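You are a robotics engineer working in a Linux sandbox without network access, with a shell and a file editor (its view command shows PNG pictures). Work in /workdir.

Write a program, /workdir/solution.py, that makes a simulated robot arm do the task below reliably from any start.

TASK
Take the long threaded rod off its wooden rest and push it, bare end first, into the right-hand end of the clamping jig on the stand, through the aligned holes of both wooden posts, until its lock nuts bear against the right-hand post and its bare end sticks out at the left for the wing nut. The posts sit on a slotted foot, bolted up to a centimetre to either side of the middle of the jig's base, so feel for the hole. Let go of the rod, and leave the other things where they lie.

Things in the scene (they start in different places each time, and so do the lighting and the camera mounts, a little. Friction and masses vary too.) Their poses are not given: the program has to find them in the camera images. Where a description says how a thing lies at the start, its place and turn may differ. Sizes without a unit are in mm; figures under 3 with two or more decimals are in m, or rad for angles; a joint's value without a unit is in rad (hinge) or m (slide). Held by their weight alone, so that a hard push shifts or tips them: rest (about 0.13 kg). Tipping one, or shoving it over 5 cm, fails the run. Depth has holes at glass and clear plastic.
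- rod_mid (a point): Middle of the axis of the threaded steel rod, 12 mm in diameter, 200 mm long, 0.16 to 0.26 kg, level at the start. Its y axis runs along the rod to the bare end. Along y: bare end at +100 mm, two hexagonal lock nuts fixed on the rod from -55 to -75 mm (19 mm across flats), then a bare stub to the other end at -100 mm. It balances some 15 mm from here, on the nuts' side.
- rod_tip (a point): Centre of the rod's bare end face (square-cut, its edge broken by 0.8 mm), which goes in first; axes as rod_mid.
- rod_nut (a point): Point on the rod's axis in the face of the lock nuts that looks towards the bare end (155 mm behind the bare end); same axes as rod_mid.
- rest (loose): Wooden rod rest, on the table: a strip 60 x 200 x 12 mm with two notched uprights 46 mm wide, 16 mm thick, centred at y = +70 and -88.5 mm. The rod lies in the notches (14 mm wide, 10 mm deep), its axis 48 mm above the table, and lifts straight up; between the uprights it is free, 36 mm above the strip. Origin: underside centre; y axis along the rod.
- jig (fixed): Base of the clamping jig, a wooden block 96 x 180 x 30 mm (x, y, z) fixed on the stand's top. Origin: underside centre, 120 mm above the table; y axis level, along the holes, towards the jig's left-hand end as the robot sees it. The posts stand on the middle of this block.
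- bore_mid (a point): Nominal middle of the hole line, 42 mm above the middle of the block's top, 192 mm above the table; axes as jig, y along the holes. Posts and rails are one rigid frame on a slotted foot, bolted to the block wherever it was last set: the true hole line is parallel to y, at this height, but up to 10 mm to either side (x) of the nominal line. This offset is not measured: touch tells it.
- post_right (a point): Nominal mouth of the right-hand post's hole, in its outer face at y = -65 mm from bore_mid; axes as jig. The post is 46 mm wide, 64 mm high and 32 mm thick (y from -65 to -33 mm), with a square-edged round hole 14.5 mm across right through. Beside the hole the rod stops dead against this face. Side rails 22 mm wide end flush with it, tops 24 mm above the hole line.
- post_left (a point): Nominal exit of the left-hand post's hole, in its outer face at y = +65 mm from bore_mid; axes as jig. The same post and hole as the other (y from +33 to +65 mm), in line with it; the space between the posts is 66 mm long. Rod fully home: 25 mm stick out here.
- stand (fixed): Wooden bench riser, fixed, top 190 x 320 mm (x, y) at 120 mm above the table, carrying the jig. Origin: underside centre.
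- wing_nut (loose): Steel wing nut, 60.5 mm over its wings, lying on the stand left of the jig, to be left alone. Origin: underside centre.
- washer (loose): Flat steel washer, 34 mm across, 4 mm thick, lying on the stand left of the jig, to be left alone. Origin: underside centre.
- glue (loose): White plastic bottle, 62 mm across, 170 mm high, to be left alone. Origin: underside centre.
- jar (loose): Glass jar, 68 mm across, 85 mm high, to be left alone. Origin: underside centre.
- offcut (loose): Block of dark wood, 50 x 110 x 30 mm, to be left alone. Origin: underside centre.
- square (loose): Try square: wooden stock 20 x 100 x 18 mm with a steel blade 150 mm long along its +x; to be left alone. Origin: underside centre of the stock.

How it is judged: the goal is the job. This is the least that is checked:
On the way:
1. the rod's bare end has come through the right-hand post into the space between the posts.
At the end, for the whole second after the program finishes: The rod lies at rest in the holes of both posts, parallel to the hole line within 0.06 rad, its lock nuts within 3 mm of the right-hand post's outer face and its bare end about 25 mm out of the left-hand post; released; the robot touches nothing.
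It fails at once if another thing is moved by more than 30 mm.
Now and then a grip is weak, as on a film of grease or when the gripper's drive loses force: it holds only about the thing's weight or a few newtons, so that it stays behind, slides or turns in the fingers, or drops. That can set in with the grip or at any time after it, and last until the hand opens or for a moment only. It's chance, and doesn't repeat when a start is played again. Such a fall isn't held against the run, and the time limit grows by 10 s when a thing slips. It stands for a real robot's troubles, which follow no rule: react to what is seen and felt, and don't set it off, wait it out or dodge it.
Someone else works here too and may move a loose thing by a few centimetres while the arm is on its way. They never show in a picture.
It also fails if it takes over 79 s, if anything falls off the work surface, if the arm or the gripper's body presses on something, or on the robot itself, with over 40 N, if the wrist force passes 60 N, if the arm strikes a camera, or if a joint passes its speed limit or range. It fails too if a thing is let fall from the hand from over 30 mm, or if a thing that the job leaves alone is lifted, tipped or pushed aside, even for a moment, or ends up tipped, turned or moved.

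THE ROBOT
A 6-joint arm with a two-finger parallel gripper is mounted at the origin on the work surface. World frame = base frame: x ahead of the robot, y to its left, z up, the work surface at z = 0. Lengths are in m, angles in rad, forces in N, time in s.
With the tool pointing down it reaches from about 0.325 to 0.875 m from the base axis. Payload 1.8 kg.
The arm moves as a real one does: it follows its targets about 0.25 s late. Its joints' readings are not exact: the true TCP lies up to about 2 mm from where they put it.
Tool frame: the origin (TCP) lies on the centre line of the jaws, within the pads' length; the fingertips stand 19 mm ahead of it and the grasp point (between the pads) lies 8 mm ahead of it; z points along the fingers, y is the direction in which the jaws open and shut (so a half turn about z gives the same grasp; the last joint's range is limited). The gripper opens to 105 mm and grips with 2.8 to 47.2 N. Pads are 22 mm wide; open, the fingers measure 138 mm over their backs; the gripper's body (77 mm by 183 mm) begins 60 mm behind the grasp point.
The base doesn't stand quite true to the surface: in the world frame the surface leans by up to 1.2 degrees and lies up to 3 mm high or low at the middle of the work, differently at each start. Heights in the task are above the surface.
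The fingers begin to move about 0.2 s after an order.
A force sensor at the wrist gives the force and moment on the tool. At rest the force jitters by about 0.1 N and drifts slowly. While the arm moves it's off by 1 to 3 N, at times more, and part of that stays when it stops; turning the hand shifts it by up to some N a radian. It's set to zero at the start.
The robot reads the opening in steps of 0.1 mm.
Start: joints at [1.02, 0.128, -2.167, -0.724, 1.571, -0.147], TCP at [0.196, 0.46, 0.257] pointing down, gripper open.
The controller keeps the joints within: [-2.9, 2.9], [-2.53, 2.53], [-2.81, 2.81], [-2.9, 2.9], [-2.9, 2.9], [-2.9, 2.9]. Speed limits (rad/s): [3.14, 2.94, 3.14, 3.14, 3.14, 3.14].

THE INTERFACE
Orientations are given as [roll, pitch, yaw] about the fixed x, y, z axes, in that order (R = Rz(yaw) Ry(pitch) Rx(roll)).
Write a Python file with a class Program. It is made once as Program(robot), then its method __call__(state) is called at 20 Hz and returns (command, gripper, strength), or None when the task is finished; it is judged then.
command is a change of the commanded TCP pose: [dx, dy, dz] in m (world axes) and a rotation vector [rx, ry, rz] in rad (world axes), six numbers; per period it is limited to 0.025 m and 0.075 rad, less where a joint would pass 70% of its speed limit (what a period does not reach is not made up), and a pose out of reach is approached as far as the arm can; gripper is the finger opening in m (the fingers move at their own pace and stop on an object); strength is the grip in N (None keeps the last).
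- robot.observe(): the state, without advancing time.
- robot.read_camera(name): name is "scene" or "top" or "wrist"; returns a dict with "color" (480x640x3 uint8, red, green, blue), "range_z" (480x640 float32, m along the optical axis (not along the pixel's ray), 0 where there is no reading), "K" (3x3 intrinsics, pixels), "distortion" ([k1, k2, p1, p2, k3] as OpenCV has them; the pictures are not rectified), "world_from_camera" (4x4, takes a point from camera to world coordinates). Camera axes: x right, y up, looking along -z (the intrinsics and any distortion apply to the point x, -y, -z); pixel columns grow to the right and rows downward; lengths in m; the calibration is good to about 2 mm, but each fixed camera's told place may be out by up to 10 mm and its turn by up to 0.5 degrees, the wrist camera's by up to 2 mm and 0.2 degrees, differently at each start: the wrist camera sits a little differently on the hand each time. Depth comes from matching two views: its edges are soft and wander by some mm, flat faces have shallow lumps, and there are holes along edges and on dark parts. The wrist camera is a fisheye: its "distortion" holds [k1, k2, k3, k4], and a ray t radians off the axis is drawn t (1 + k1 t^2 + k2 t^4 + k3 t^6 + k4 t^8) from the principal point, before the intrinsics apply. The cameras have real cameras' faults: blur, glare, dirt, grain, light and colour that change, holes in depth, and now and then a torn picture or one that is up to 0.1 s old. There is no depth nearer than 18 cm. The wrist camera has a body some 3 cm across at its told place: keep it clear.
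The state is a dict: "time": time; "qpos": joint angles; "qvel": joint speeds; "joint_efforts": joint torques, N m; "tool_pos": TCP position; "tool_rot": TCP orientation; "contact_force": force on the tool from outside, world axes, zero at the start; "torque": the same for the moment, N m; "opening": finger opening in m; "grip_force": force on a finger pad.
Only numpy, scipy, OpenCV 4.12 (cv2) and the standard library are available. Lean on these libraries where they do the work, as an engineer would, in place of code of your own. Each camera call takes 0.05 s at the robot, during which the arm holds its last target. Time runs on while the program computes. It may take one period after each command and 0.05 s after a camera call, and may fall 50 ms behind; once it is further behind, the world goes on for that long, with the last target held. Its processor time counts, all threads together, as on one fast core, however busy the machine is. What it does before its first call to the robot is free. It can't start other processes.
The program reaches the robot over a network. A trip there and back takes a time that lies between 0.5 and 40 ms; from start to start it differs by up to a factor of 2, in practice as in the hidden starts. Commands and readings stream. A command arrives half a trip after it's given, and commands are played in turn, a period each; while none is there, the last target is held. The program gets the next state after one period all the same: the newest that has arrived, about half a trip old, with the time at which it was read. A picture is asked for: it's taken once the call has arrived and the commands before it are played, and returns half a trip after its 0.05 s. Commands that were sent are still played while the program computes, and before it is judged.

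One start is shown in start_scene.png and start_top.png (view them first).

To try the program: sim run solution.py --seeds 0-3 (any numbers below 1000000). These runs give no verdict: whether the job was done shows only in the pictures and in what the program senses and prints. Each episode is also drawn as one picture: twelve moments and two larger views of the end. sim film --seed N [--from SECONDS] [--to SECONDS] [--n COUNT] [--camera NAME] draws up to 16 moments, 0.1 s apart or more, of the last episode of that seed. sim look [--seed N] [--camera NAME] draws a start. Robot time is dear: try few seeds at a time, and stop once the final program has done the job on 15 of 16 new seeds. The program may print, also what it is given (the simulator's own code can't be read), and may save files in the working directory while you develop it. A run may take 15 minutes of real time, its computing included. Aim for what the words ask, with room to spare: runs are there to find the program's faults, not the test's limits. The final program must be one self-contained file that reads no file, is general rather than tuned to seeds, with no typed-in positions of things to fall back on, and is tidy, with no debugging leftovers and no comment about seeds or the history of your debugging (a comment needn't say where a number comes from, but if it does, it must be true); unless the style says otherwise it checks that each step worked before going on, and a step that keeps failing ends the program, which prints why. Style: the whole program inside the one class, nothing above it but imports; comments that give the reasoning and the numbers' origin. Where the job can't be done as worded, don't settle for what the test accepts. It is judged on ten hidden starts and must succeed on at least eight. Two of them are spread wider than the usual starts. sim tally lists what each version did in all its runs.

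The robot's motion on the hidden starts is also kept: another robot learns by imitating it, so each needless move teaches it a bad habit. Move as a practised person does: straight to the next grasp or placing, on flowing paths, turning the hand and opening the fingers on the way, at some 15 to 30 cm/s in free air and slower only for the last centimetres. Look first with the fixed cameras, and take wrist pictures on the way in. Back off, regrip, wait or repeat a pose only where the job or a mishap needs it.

View /workdir/start_scene.png

View /workdir/start_top.png

```bash
cd /workdir; ls -la; sim --help; sim run --help; sim film --help; sim look --help; nproc; python3 -c "import scipy,cv2,numpy;print(scipy.__version__,cv2.__version__,numpy.__version__)"; python3 -c "import matplotlib"
```

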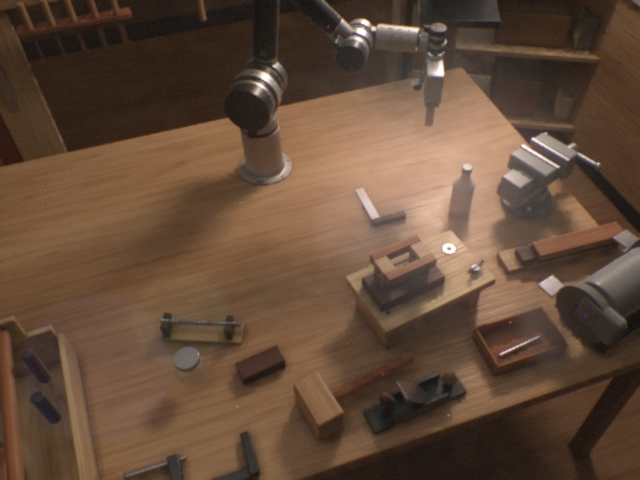

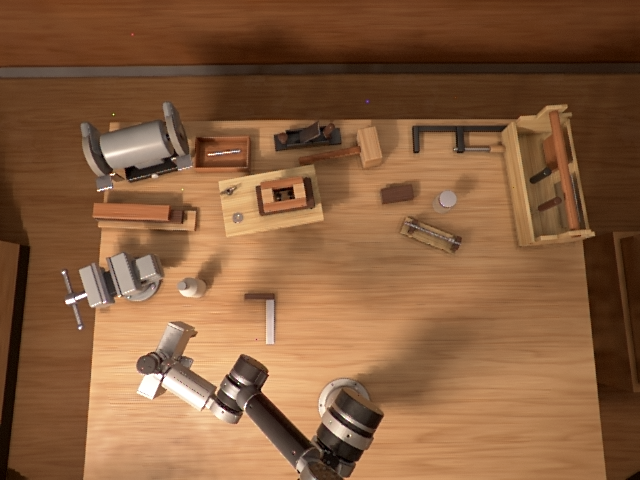

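```text
total 804
drwxr-xr-x  3 agent agent   4096 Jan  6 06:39 .
drwxr-xr-x 23 root  root    4096 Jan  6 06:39 ..
drwxr-xr-x  2 agent agent   4096 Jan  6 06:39 pics
-rw-r--r--  1 agent agent 405072 Jan  1  1970 start_scene.png
-rw-r--r--  1 agent agent 402737 Jan  1  1970 start_top.png
usage: sim [-h] {run,look,film,tally} ...

positional arguments:
  {run,look,film,tally}

options:
  -h, --help            show this help message and exit
usage: sim run [-h] [--seeds SEEDS] [--film] program

positional arguments:
  program

options:
  -h, --help     show this help message and exit
  --seeds SEEDS
  --film
usage: sim film [-h] [--seed SEED] [--from START] [--to STOP] [--n N]
                [--camera CAMERA]

options:
  -h, --help       show this help message and exit
  --seed SEED
  --from START
  --to STOP
  --n N
  --camera CAMERA
usage: sim look [-h] [--seed SEED] [--camera CAMERA]

options:
  -h, --help       show this help message and exit
  --seed SEED
  --camera CAMERA
4
1.16.1 4.12.0 2.3.5
Traceback (most recent call last):
  File "<string>", line 1, in <module>
    import matplotlib
ModuleNotFoundError: No module named 'matplotlib'
```

```bash
cd /workdir; mkdir -p dev data; cat > dev/cap.py <<'E'
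import numpy as np, pickle, time, os
class Program:
    def __init__(s, robot):
        s.r=robot
    def __call__(s, st):
        d={'st':st}
        for c in ['top','scene','wrist']:
            d[c]=s.r.read_camera(c)
        d['top2']=s.r.read_camera('top')
        d['scene2']=s.r.read_camera('scene')
        n=len([f for f in os.listdir('/workdir/data') if f.startswith('s')])
        pickle.dump(d,open('/workdir/data/s%d_%d.pkl'%(n,int(time.time()*1000)%100000),'wb'))
        np.set_printoptions(precision=4,suppress=True)
        print(st)
        for c in ['top','scene','wrist']:
            print(c,d[c]['K'],d[c]['distortion'],d[c]['world_from_camera'],d[c].keys())
        return None
E
time sim run dev/cap.py --seeds 0; ls data pics
```

```text
seed 0: ran (1.64 s)
  peaks (forces smoothed over 0.04 s; joint_speed as a share of its limit): {'wrist_N': 0.01, 'joint_speed': 0.0}
  printed:
    {'time': 0.0, 'qpos': array([ 1.0203,  0.1288, -2.1678, -0.7237,  1.5708, -0.1468]), 'qvel': array([ 0.0004, -0.0004, -0.0012, -0.0007, -0.0009, -0.0001]), 'joint_efforts': array([ -0.0463, -25.6552,  19.0936,  -3.287 ,  -0.0127,   0.0034]), 'tool_pos': array([0.1962, 0.4594, 0.2566]), 'tool_rot': array([-3.1413,  0.0021,  1.167 ]), 'contact_force': array([0., 0., 0.]), 'torque': array([-0.    , -0.0005,  0.0003]), 'grip_force': 0.0, 'opening': 0.10536000000000001}
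    top [[431.4      0.     329.1467]
     [  0.     430.9333 240.1   ]
     [  0.       0.       1.    ]] [-0.0546  0.0641  0.0003 -0.     -0.0207] [[-0.0102  0.9857 -0.1681  0.3071]
     [-0.9999 -0.0117 -0.0084  0.0216]
     [-0.0103  0.168   0.9857  1.4859]
     [ 0.      0.      0.      1.    ]] dict_keys(['color', 'range_z', 'K', 'distortion', 'world_from_camera'])
    scene [[605.0667   0.     336.3   ]
     [  0.     605.0667 253.7667]
     [  0.       0.       1.    ]] [-0.0024  0.      0.      0.      0.    ] [[ 0.2841 -0.7343  0.6165  1.4868]
     [ 0.9587  0.2063 -0.196  -0.2546]
     [ 0.0168  0.6467  0.7625  1.332 ]
     [ 0.      0.      0.      1.    ]] dict_keys(['color', 'range_z', 'K', 'distortion', 'world_from_camera'])
    wrist [[265.145   0.    315.96 ]
     [  0.    265.475 238.75 ]
     [  0.      0.      1.   ]] [-0.0184 -0.0012 -0.0013  0.    ] [[ 0.9198  0.3775  0.1067  0.2169]
     [-0.3923  0.8849  0.2509  0.5318]
     [ 0.0003 -0.2726  0.9621  0.3908]
     [ 0.      0.      0.      1.    ]] dict_keys(['color', 'range_z', 'K', 'distortion', 'world_from_camera'])
1 run
data:
s0_73724.pkl

pics:

real	0m7.257s
user	0m0.033s
sys	0m0.000s
```

```bash
cd /workdir; sim run dev/cap.py --seeds 1-11 | grep -c ran; ls data pics; sim tally
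cat > dev/v.py <<'E'
import pickle,glob,cv2,numpy as np
fs=sorted(glob.glob('data/s*.pkl'),key=lambda f:int(f.split('/s')[1].split('_')[0]))
ims=[pickle.load(open(f,'rb'))['top']['color'][80:400,60:620,::-1] for f in fs]
cv2.imwrite('dev/m.png',np.vstack([np.hstack(ims[i:i+3]) for i in range(0,12,3)]))
d=pickle.load(open(fs[0],'rb'))
o=[]
for c in ['top','scene','wrist']:
    z=d[c]['range_z'];
    zz=cv2.applyColorMap((z*(1000 if c=='wrist' else 1000)%256).astype(np.uint8),cv2.COLORMAP_JET);zz[z==0]=0
    o.append(np.hstack([d[c]['color'][...,::-1],zz]))
cv2.imwrite('dev/m2.png',np.vstack(o))
E
python3 dev/v.py
```

View /workdir/dev/m.png

View /workdir/dev/m2.png

```text
44
data:
s0_73724.pkl
s10_9468.pkl
s11_9476.pkl
s1_95462.pkl
s2_95498.pkl
s3_95796.pkl
s4_96086.pkl
s5_2323.pkl
s6_2800.pkl
s7_2862.pkl
s8_3420.pkl
s9_9101.pkl

pics:
version 1, dev/cap.py: 12 runs, on seeds 0-11; peak wrist force 0 N, highest fall 0 mm, largest shift of a thing to be left alone 0 mm
The program as it stands hasn't run.
```

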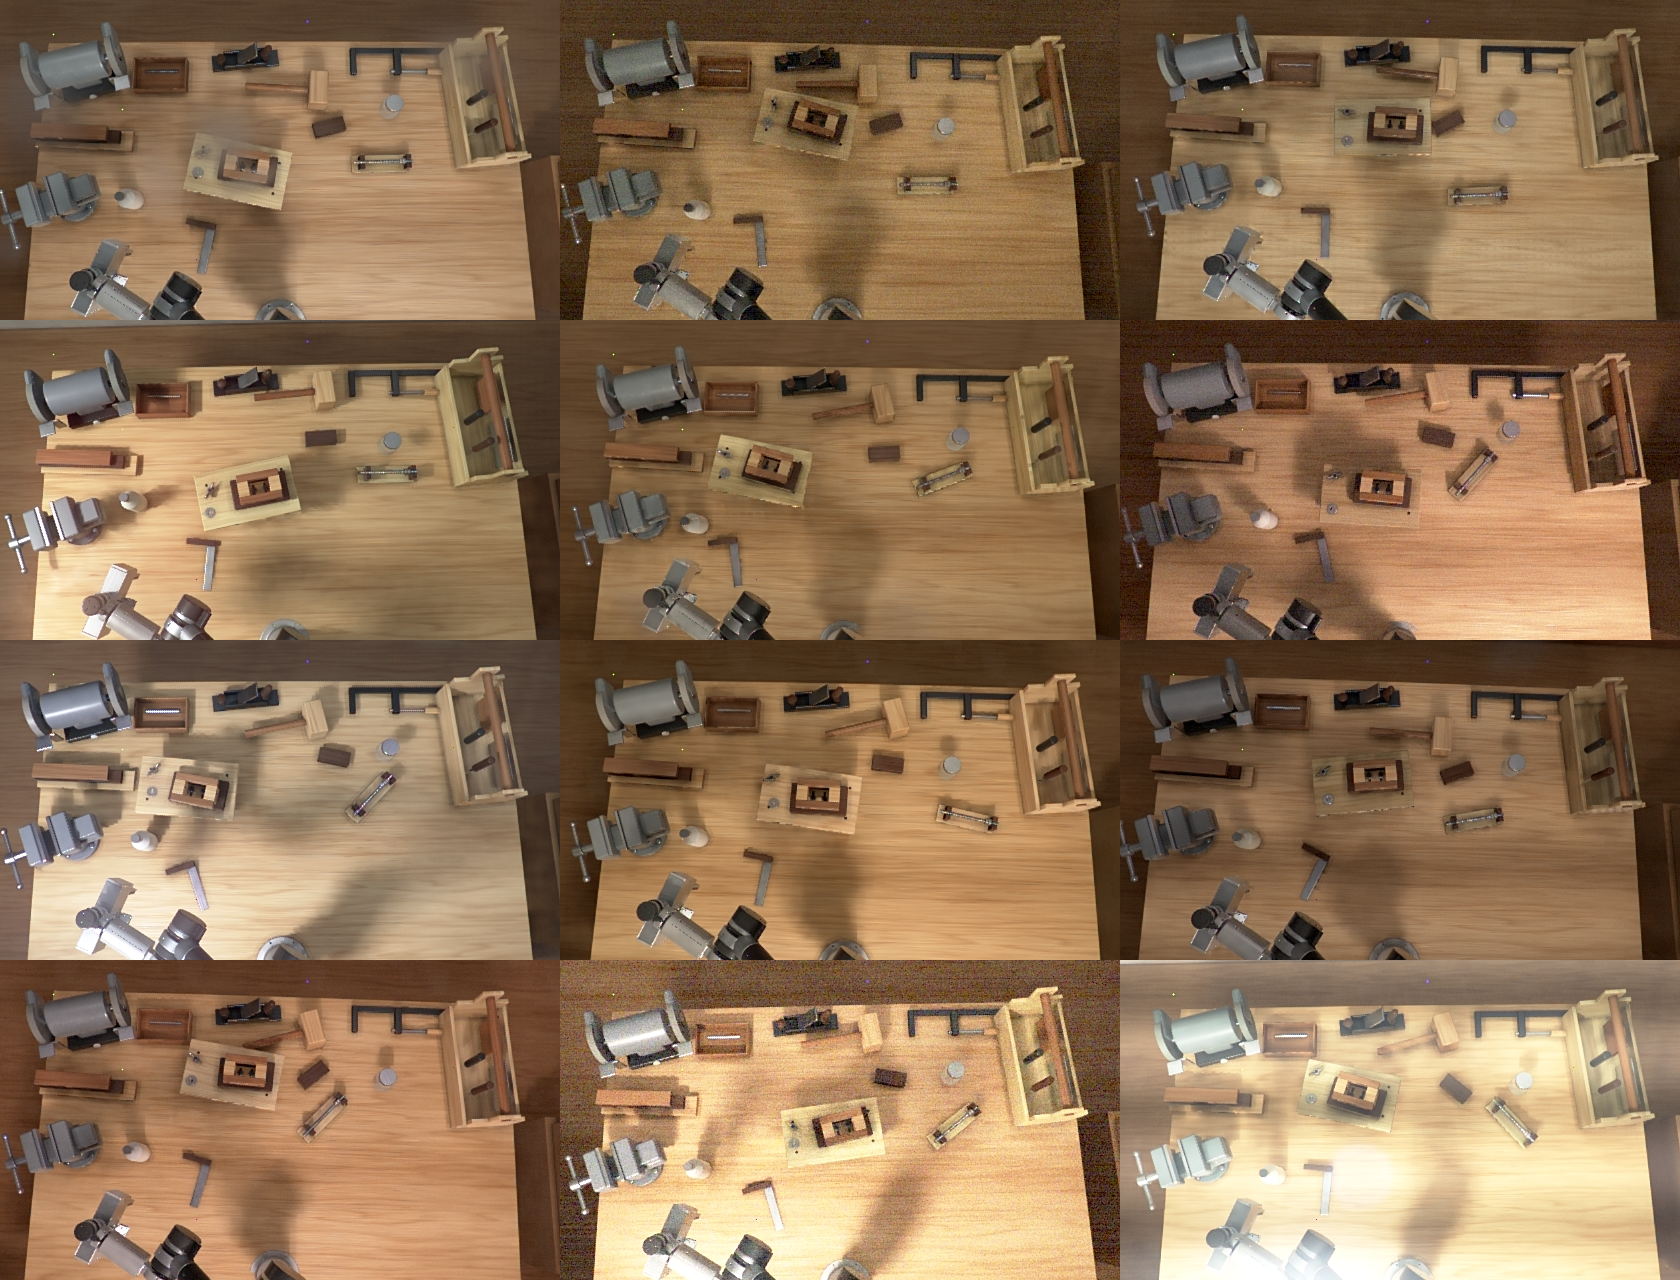

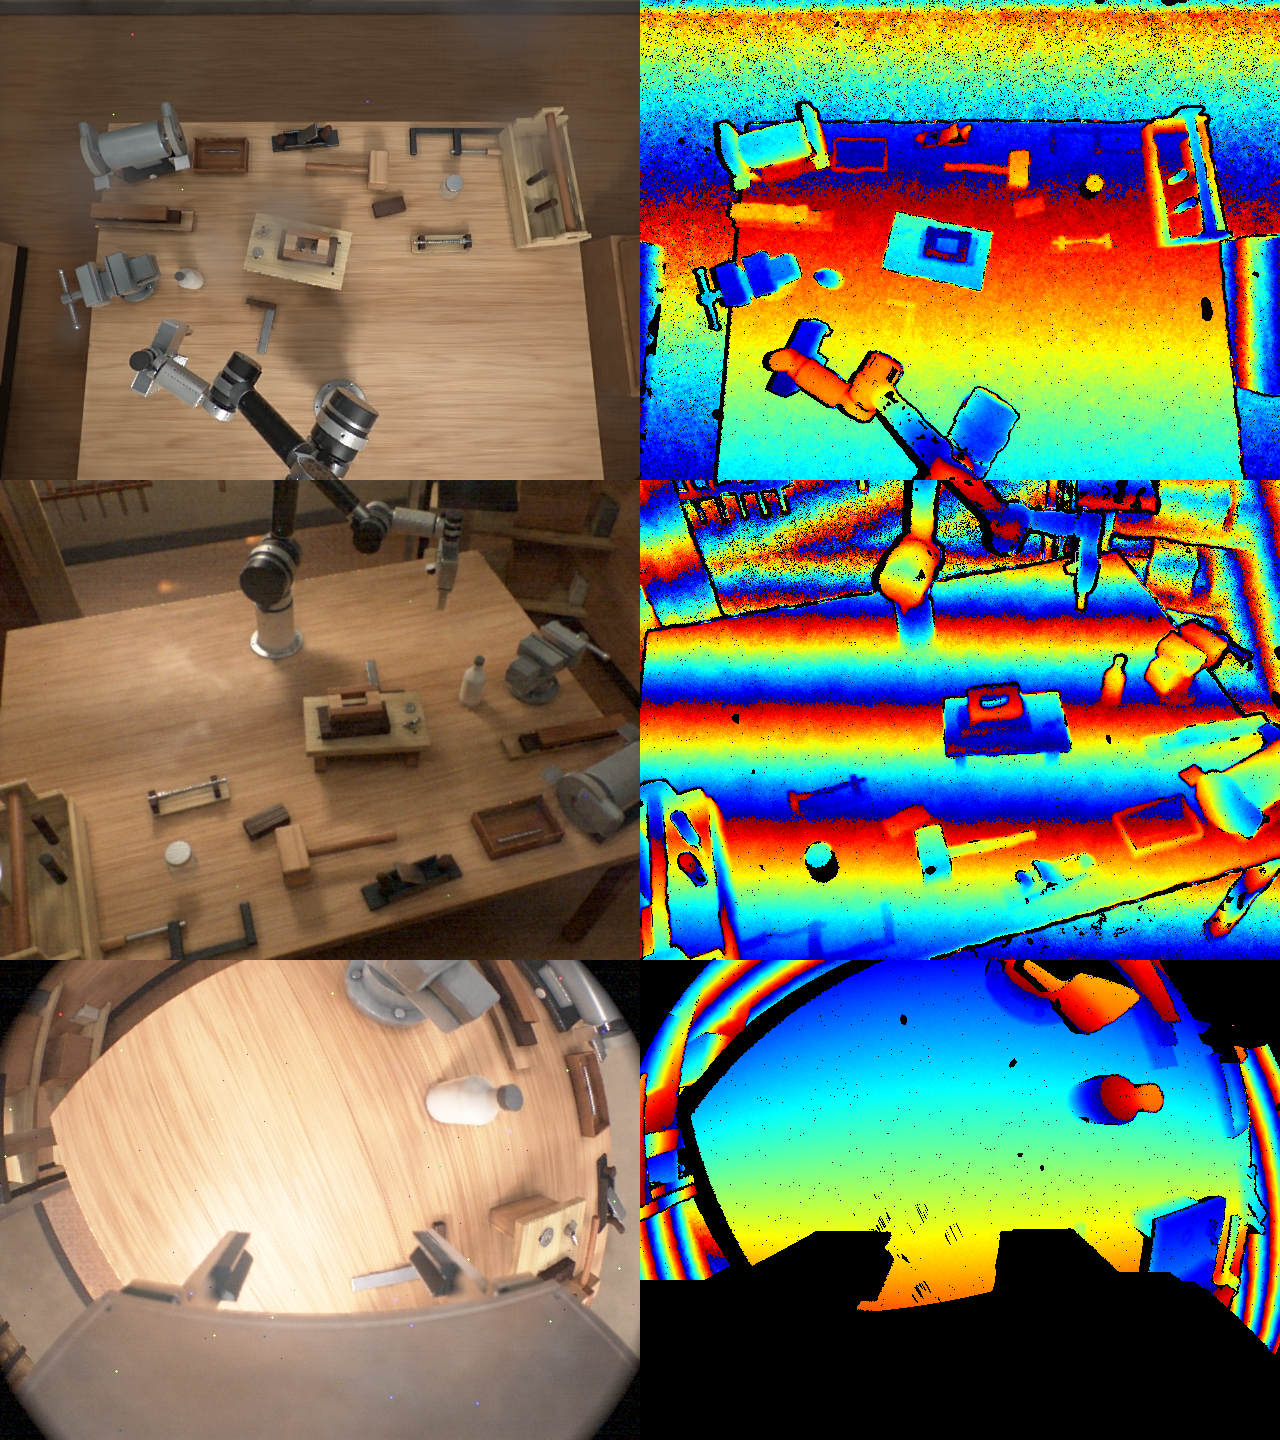

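```bash
cd /workdir; cat > dev/lib.py <<'E'
import pickle,glob,cv2,numpy as np
np.set_printoptions(precision=4,suppress=True,linewidth=160)
def starts():
    fs=sorted(glob.glob('/workdir/data/s*.pkl'),key=lambda f:int(f.split('/s')[-1].split('_')[0]))
    return [pickle.load(open(f,'rb')) for f in fs]
def rays(c):
    u,v=np.meshgrid(np.arange(640.),np.arange(480.))
    p=np.stack([u,v],-1).reshape(-1,1,2)
    if len(c['distortion'])==4: n=cv2.fisheye.undistortPoints(p,c['K'],np.array(c['distortion']))
    else: n=cv2.undistortPoints(p,c['K'],np.array(c['distortion']))
    n=n.reshape(480,640,2)
    return np.dstack([n[...,0],-n[...,1],-np.ones((480,640))])
def cloud(c):
    T=c['world_from_camera']
    return (rays(c)*c['range_z'][...,None])@T[:3,:3].T+T[:3,3]
def proj(c,P):
    T=c['world_from_camera']; q=(P-T[:3,3])@T[:3,:3]*[1,-1,-1]
    sh=q.shape[:-1];q=q.reshape(-1,1,3)
    if len(c['distortion'])==4: p=cv2.fisheye.projectPoints(q,np.zeros(3),np.zeros(3),c['K'],np.array(c['distortion']))[0]
    else: p=cv2.projectPoints(q,np.zeros(3),np.zeros(3),c['K'],np.array(c['distortion']))[0]
    return p.reshape(*sh,2)
def plane(P):
    m=np.abs(P[:,2])<.03
    for t in [.012,.006,.004,.004]:
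        A=np.c_[P[:,:2],np.ones(len(P))]
        k=np.linalg.lstsq(A[m],P[m,2],rcond=None)[0]; m=np.abs(P[:,2]-A@k)<t
    return k,np.std((P[:,2]-A@k)[m])
E
cat > dev/v.py <<'E'
from lib import *
o=[]
for i,d in enumerate(starts()):
    row=[]
    for n in ['top','scene','wrist']:
        c=d[n];P=cloud(c);ok=(c['range_z']>0)&(P[...,0]>.0)&(P[...,0]<.9)&(abs(P[...,1])<.65)
        k,s=plane(P[ok]);print(i,n,k,round(s,4),end=' | ')
        h=P[...,2]-P[...,:2]@k[:2]-k[2]
        if n!='wrist':
            im=cv2.applyColorMap(np.clip((h+.01)*255/.07,0,255).astype(np.uint8),cv2.COLORMAP_JET);im[c['range_z']==0]=0
            sl=(slice(150,310),slice(340,520)) if n=='top' else (slice(250,410),slice(100,280))
            row+=[cv2.resize(x[sl],None,fx=2.4,fy=2.4,interpolation=cv2.INTER_NEAREST) for x in (c['color'][...,::-1],im)]
    print()
    o.append(np.hstack(row))
cv2.imwrite('m.png',np.vstack([o[0],o[1],o[5],o[11]]))
E
cd dev; python3 v.py
```

View /workdir/dev/m.png

```text
0 top [-0.0016  0.0132  0.0048] 0.0022 | 0 scene [-0.0062  0.0172  0.0224] 0.0022 | 0 wrist [-0.0064  0.0139  0.0023] 0.0009 | 
1 top [0.0081 0.0154 0.0053] 0.0022 | 1 scene [ 0.0043  0.0224 -0.0061] 0.0022 | 1 wrist [ 0.0019  0.0156 -0.0045] 0.0009 | 
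2 top [ 0.0185  0.0001 -0.0073] 0.0022 | 2 scene [ 0.0229  0.0036 -0.0184] 0.0022 | 2 wrist [ 0.0149  0.0078 -0.0122] 0.0009 | 
3 top [-0.0178  0.0066  0.0095] 0.0022 | 3 scene [-0.0149  0.0042  0.0008] 0.0021 | 3 wrist [-0.0208  0.0005  0.0093] 0.0009 | 
4 top [-0.0139 -0.0029  0.0016] 0.0022 | 4 scene [-0.0155 -0.0022  0.0196] 0.0022 | 4 wrist [-0.0159 -0.0019  0.0071] 0.001 | 
5 top [-0.0116 -0.0025  0.0093] 0.0022 | 5 scene [-0.0103  0.005   0.007 ] 0.0022 | 5 wrist [-0.0188  0.0049  0.0104] 0.0009 | 
6 top [-0.0008  0.018  -0.0049] 0.0022 | 6 scene [-0.0039  0.0142  0.0041] 0.0022 | 6 wrist [-0.0032  0.0194 -0.0051] 0.0009 | 
7 top [ 0.0159  0.0154 -0.0047] 0.0022 | 7 scene [0.0048 0.0188 0.0032] 0.0022 | 7 wrist [ 0.0059  0.0164 -0.0032] 0.0009 | 
8 top [-0.006  -0.0023  0.0045] 0.0022 | 8 scene [-0.0011 -0.0073 -0.0053] 0.0022 | 8 wrist [-0.0087 -0.0007  0.0028] 0.0009 | 
9 top [-0.0148  0.0142  0.0066] 0.0022 | 9 scene [-0.0087  0.0124  0.0064] 0.0022 | 9 wrist [-0.0184  0.0105  0.0066] 0.0009 | 
10 top [-0.0119 -0.0077  0.0088] 0.0022 | 10 scene [-0.0106 -0.0006  0.0077] 0.0022 | 10 wrist [-0.0152 -0.0033  0.0057] 0.0009 | 
11 top [ 0.0031 -0.0072 -0.0022] 0.0022 | 11 scene [ 0.0048 -0.0071 -0.0058] 0.0022 | 11 wrist [ 0.0071 -0.0059 -0.0081] 0.001 |
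```

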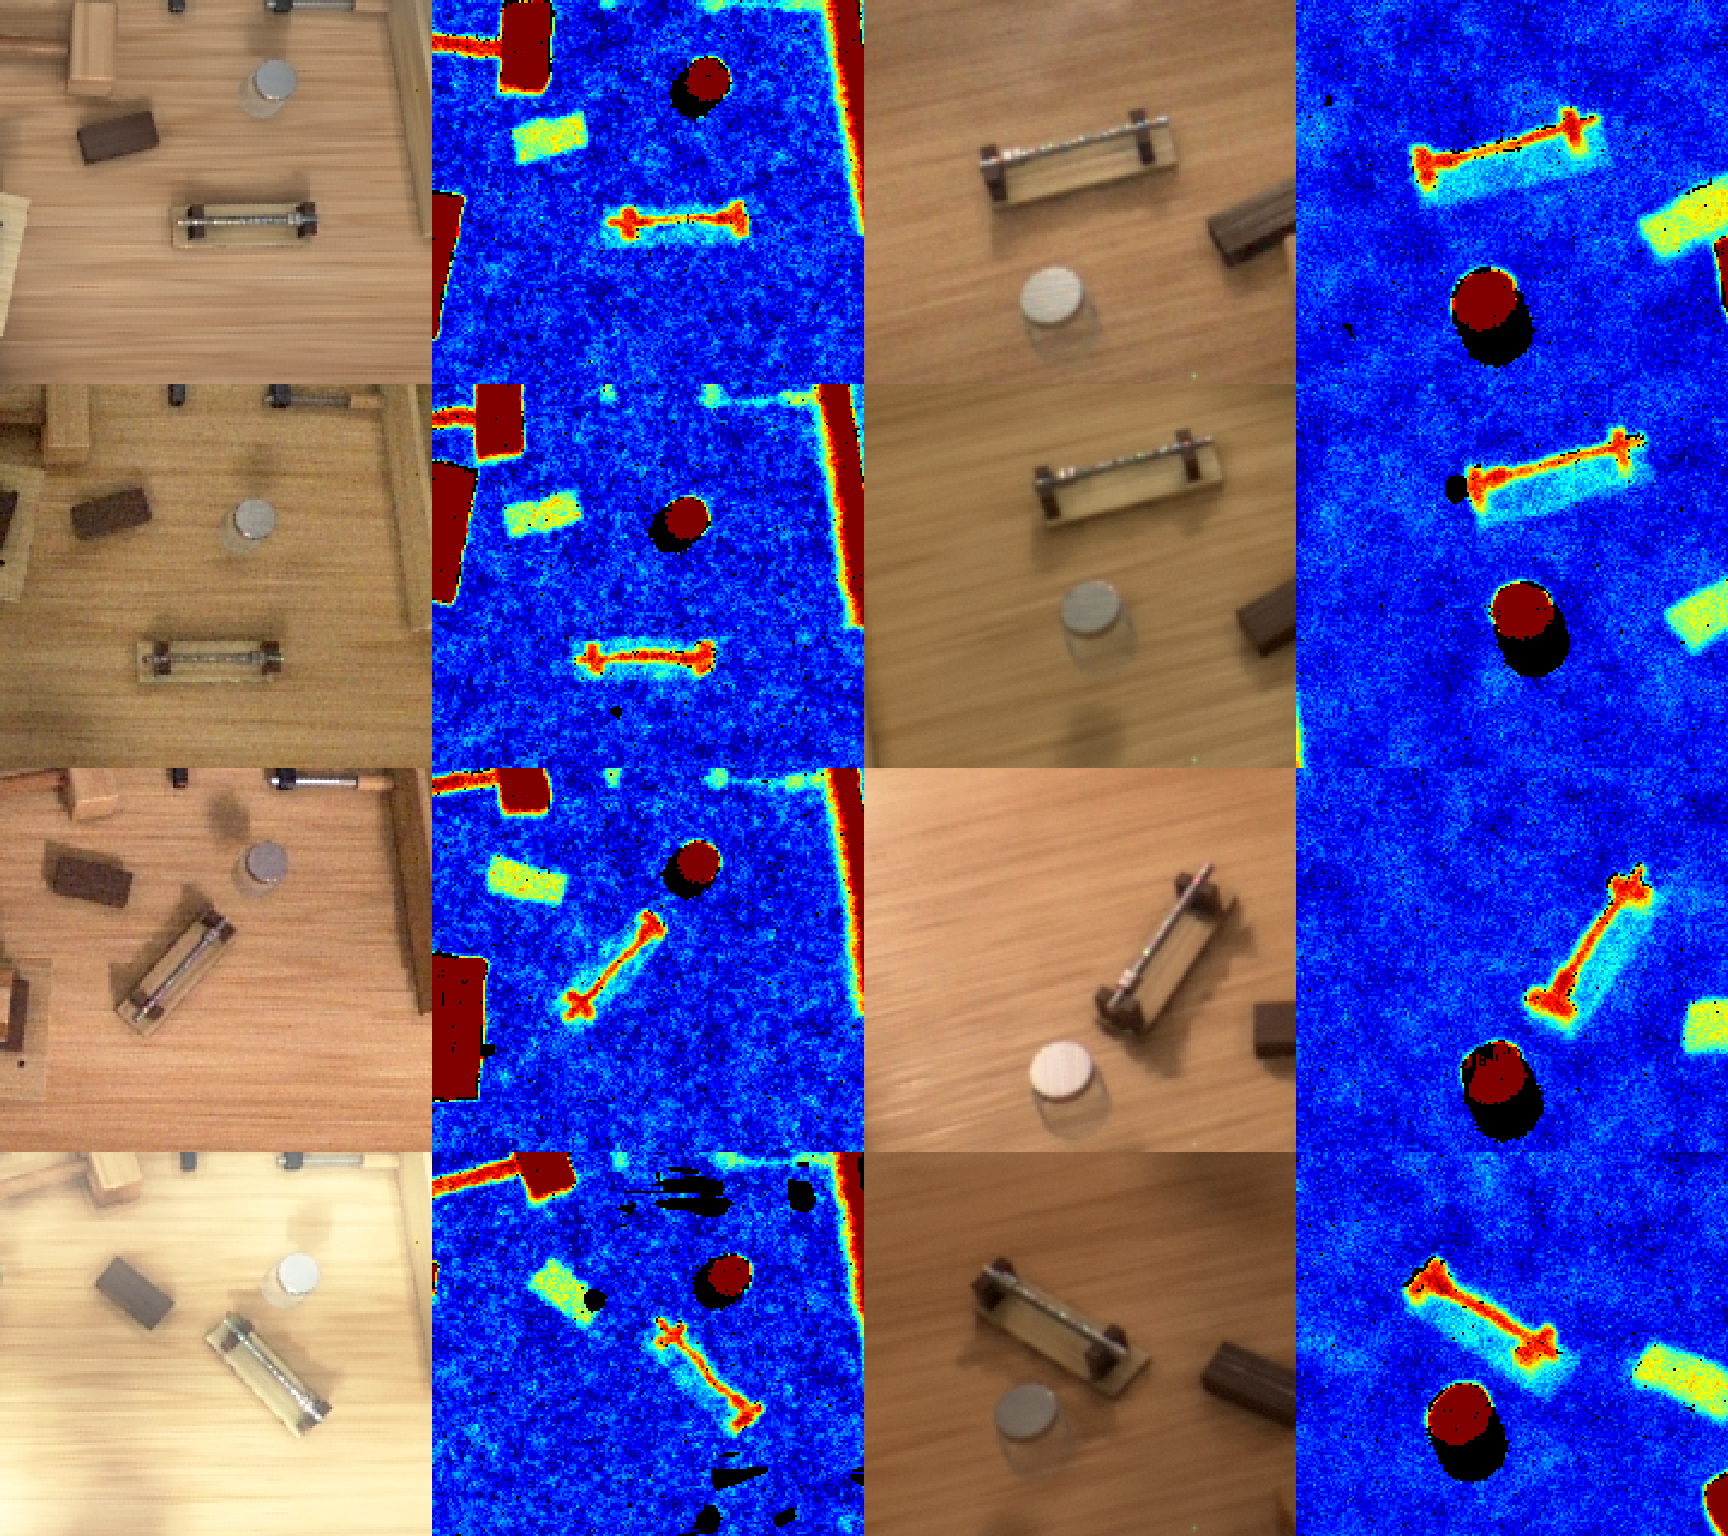

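```bash
cd /workdir/dev; cat > coarse.py <<'E'
from lib import *
import time
def coarse(c):
    P=cloud(c);valid=c['range_z']>0
    ok=valid&(P[...,0]>.2)&(P[...,0]<.9)&(abs(P[...,1])<.65)
    k,_=plane(P[ok][::7]);h=(P[...,2]-P[...,:2]@k[:2]-k[2]).astype(np.float32)
    m=(ok&(abs(h-.12)<.012)).astype(np.uint8)
    n,l,s,_=cv2.connectedComponentsWithStats(cv2.morphologyEx(m,cv2.MORPH_OPEN,np.ones((3,3))))
    i=1+np.argmax(s[1:,4]);r=cv2.minAreaRect(P[l==i][:,:2].astype(np.float32))
    a=np.radians(r[2])+(np.pi/2 if r[1][1]>r[1][0] else 0);a%=np.pi
    u=np.array([np.cos(a),np.sin(a)]);v=np.array([u[1],-u[0]])
    d=P[...,:2]-r[0];f=ok&(abs(d@u)<.16)&(abs(d@v)<.095)&(abs(h-.215)<.012)
    q=np.c_[d[f]@v,d[f]@u];lo,hi=np.percentile(q,[2,98],axis=0);mid=(lo+hi)/2
    jig=np.array(r[0])+mid[0]*v+mid[1]*u
    g=.004;X,Y=np.meshgrid(np.arange(.2,.95,g),np.arange(-.7,.7,g))
    px=proj(c,np.dstack([X,Y,X*k[0]+Y*k[1]+k[2]+.05])).astype(np.float32)
    H=cv2.remap(np.where(valid,np.clip(h,0,.09),.01).astype(np.float32),px,None,cv2.INTER_LINEAR)
    x,y=np.meshgrid(*[np.arange(-30,31)*g]*2);res=[]
    for b in np.radians(np.arange(0,360,5)):
        s_=x*np.cos(b)+y*np.sin(b);t=abs(y*np.cos(b)-x*np.sin(b))
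        T=np.where((t<.03)&(abs(s_)<.1),.012,0)
        T[(t<.006)&(abs(s_)<.1)|(t<.01)&(abs(s_+.065)<.01)|(t<.023)&((abs(s_-.07)<.008)|(abs(s_+.0885)<.008))]=.052
        T=cv2.GaussianBlur(T.astype(np.float32),(0,0),.8)
        w=((t<.045)&(abs(s_)<.118)).astype(np.float32)
        e=cv2.matchTemplate(H,T,cv2.TM_SQDIFF,mask=w)/w.sum()
        mn,_,loc,_=cv2.minMaxLoc(e);res.append((np.sqrt(max(mn,0)),b,X[0,loc[0]+30],Y[loc[1]+30,0]))
    res=np.array(res);b=res[np.argmin(res[:,0])]
    far=res[np.hypot(res[:,2]-b[2],res[:,3]-b[3])>.05];flip=res[np.cos(res[:,1]-b[1])<0]
    return dict(k=k,stand=r,a=a,jig=jig,mid=mid,size=hi-lo,rod=b,other=far[:,0].min() if len(far) else 0,flip=flip[:,0].min())
if __name__=='__main__':
  for i,d in enumerate(starts()):
    for n in ['top','scene']:
        t=time.time();r=coarse(d[n])
        print(i,n[:3],np.array(r['stand'][1]),round(np.degrees(r['a']),1),r['jig'],r['mid'],r['size'],'rod',r['rod']*[1,57.3,1,1],round(r['flip'],4),round(r['other'],4),round(time.time()-t,2))
E
python3 coarse.py
cat > fly.py <<'E'
import sys;sys.path.insert(0,'/workdir/dev')
from coarse import *
from scipy.spatial.transform import Rotation as Ro
class Program:
    def __init__(s,robot):
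        s.r=robot;s.g=s.run();s.log=[];s.pics=[];s.op=.105;s.f=40
    def __call__(s,st):
        s.st=st
        o=next(s.g,None)
        if o is None: pickle.dump((s.log,s.pics,s.c),open('/workdir/data/fly.pkl','wb'));return None
        s.log.append((st,s.p.copy(),s.yaw))
        return o
    def pic(s,tag):
        c=s.r.read_camera('wrist');c['tag']=tag;c['st']=s.r.observe();s.pics.append(c)
    def go(s,p,yaw,T,tag=None,every=5):
        p0,y0=s.p.copy(),s.yaw;n=int(T*20)
        for i in range(1,n+1):
            a=(1-np.cos(np.pi*i/n))/2;q=p0+a*(np.array(p)-p0);y=y0+a*(yaw-y0)
            c=np.r_[q-s.p,0,0,y-s.yaw];s.p=q;s.yaw=y
            if tag and i%every==0: s.pic(tag)
            yield c,s.op,s.f
    def run(s):
        s.p=np.array(s.st['tool_pos']);s.yaw=s.st['tool_rot'][2]
        c=s.c=coarse(s.r.read_camera('top'));a=c['a'];u=np.array([np.cos(a),np.sin(a)]);j=c['jig']
        yield from s.go([*(j+.05*u),.33],a-np.pi,3.2,'in',16)
        yield from s.go(s.p,s.yaw,.8);s.pic('still0')
        yield from s.go([*(j-.06*u),.30],a-np.pi,.8)
        yield from s.go(s.p,s.yaw,.6);s.pic('still1')
        yield from s.go([*(j+.12*u),.30],a-np.pi,1.2)
        yield from s.go([*(j-.25*u),.30],a-np.pi,2.2,'pass',5)
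        _,b,x,y=c['rod'];w=np.array([np.cos(b),np.sin(b)]);g=np.array([x,y])-.02*w
        s.op=.06
        yield from s.go([*g,.17],b-np.pi,1.5,'rod',10)
        yield from s.go(s.p,s.yaw,.6);s.pic('still2')
        z=c['k']@[*g,1]
        yield from s.go([*g,.11+z],b-np.pi,.7)
        yield from s.go(s.p,s.yaw,.6);s.pic('still3')
        yield from s.go([*g,.056+z],b-np.pi,.7)
        yield from s.go(s.p,s.yaw,.6);s.pic('still4')
        s.op=0
        yield from s.go(s.p,s.yaw,1.2);s.pic('grip')
        yield from s.go(s.p+[0,0,.15],s.yaw,1.2,'lift',12)
        yield from s.go([*(j-.215*u),c['k']@[*j,1]+.2],a-np.pi,1.5,'carry',15)
        yield from s.go(s.p,s.yaw,1);s.pic('pre')
        for i in range(150):
            if i==10: f0=np.array(s.st['contact_force'])
            if i>10 and (np.array(s.st['contact_force'])-f0)[:2]@u<-4: break
            d=np.r_[u*.0005,0];s.p=s.p+d
            yield np.r_[d,0,0,0],s.op,s.f
        yield from s.go(s.p,s.yaw,1);s.pic('touch')
        yield from s.go(s.p-np.r_[u*.006,0],s.yaw,.5)
        yield from s.go(s.p,s.yaw,.6)
        s.f=2.8
        yield from s.go(s.p,s.yaw,1.5,'weak',10)
E
cd ..; sim run dev/fly.py --seeds 0 --film; ls pics
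```

```text
0 top [0.3179 0.1878] 77.1 [0.5114 0.1005] [ 0.01   -0.0343] [0.0838 0.122 ] rod [ 0.0071 90.0066  0.544  -0.344 ] 0.0092 0.0151 0.46
0 sce [0.3129 0.1965] 78.4 [0.5059 0.1019] [ 0.0101 -0.0319] [0.0924 0.1223] rod [ 0.0085 95.007   0.536  -0.344 ] 0.0103 0.0146 0.4
1 top [0.3126 0.1875] 79.3 [0.6591 0.0796] [-0.0033 -0.0368] [0.0892 0.1258] rod [ 0.0065 90.0066  0.48   -0.3   ] 0.0082 0.0157 0.41
1 sce [0.3156 0.199 ] 79.8 [0.6508 0.0863] [-0.0001 -0.0393] [0.0914 0.1169] rod [ 0.0085 90.0066  0.472  -0.292 ] 0.01 0.0135 0.42
2 top [0.1883 0.3148] 92.6 [0.6206 0.0416] [-0.0104 -0.0391] [0.09   0.1201] rod [ 0.0051 95.007   0.416  -0.244 ] 0.0083 0.0159 0.39
2 sce [0.1996 0.3195] 92.1 [0.6264 0.043 ] [-0.0061 -0.0433] [0.0935 0.1231] rod [ 0.0094 95.007   0.424  -0.244 ] 0.011 0.0128 0.39
3 top [0.1879 0.3141] 101.5 [0.5    0.0868] [-0.0045 -0.0436] [0.0836 0.1213] rod [ 0.0065 90.0066  0.564  -0.352 ] 0.0087 0.0157 0.38
3 sce [0.1987 0.3249] 102.0 [0.5148 0.0738] [-0.0015 -0.0443] [0.0871 0.1271] rod [ 0.0095 90.0066  0.58   -0.368 ] 0.011 0.0137 0.42
4 top [0.3193 0.1875] 78.1 [0.5732 0.2423] [ 0.0107 -0.0415] [0.0859 0.1253] rod [  0.0053 110.0081   0.564   -0.34  ] 0.008 0.0133 0.42
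4 sce [0.3181 0.2055] 79.4 [0.5732 0.2392] [ 0.0159 -0.0426] [0.0937 0.1219] rod [  0.0084 110.0081   0.572   -0.34  ] 0.0107 0.0115 0.37
5 top [0.3167 0.1862] 87.3 [0.5097 0.051 ] [ 0.0182 -0.0376] [0.0865 0.1216] rod [  0.0062 140.0103   0.58    -0.26  ] 0.0087 0.0124 0.38
5 sce [0.3138 0.1991] 85.8 [0.519  0.0522] [ 0.0204 -0.0402] [0.0891 0.1215] rod [  0.0089 140.0103   0.592   -0.26  ] 0.0099 0.0118 0.42
6 top [0.315 0.186] 84.1 [0.5493 0.2608] [-0.0221 -0.0441] [0.0876 0.1244] rod [  0.006  135.0099   0.548   -0.316 ] 0.0087 0.013 0.42
6 sce [0.3237 0.2018] 87.0 [0.5499 0.2552] [-0.0233 -0.0398] [0.0976 0.1223] rod [  0.0095 135.0099   0.56    -0.328 ] 0.0121 0.0121 0.39
7 top [0.3191 0.1879] 83.0 [0.5332 0.0904] [-0.0032 -0.0328] [0.0857 0.1193] rod [ 0.0073 80.0059  0.504  -0.408 ] 0.0092 0.0133 0.36
7 sce [0.3161 0.2002] 83.2 [0.5326 0.0948] [ 0.0014 -0.0366] [0.0904 0.1204] rod [ 0.0088 75.0055  0.496  -0.404 ] 0.0105 0.0119 0.37
8 top [0.189  0.3206] 97.4 [0.6029 0.0731] [ 0.0033 -0.0427] [0.086  0.1173] rod [  0.0059 100.0074   0.492   -0.268 ] 0.0085 0.0131 0.37
8 sce [0.1933 0.319 ] 97.3 [0.62   0.0734] [ 0.0032 -0.0429] [0.0891 0.1219] rod [  0.0088 100.0074   0.508   -0.268 ] 0.0103 0.0112 0.38
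9 top [0.3157 0.1912] 80.6 [0.661  0.1121] [-0.0017 -0.0484] [0.0908 0.1211] rod [  0.0071 140.0103   0.544   -0.152 ] 0.009 0.0155 0.36
9 sce [0.3185 0.1952] 81.4 [0.6727 0.1202] [ 0.0007 -0.0516] [0.0886 0.1261] rod [  0.0093 135.0099   0.564   -0.148 ] 0.0097 0.0117 0.38
10 top [0.1845 0.3131] 97.2 [0.5159 0.0027] [-0.0029 -0.0322] [0.0863 0.1213] rod [  0.0063 125.0092   0.536   -0.388 ] 0.0083 0.0139 0.37
10 sce [0.1957 0.3204] 96.6 [0.5108 0.0047] [ 0.0043 -0.0341] [0.0908 0.125 ] rod [  0.0084 130.0096   0.532   -0.388 ] 0.0098 0.012 0.37
11 top [0.3145 0.1865] 78.5 [0.6051 0.1602] [-0.0029 -0.0326] [0.088  0.1231] rod [ 0.0073 40.0029  0.536  -0.368 ] 0.0096 0.0127 0.39
11 sce [0.3186 0.2017] 79.1 [0.612  0.1505] [-0.0006 -0.0341] [0.0957 0.1173] rod [ 0.0089 40.0029  0.544  -0.376 ] 0.0106 0.012 0.37
seed 0: ran (29.6 s, 0.29 s of it while the program computed)
  peaks (forces smoothed over 0.04 s; joint_speed as a share of its limit): {'wrist_N': 11.95, 'joint_speed': 0.31}
seed 0 drawn, picture: /workdir/pics/film_13_0.png
1 run
film_13_0.png
```

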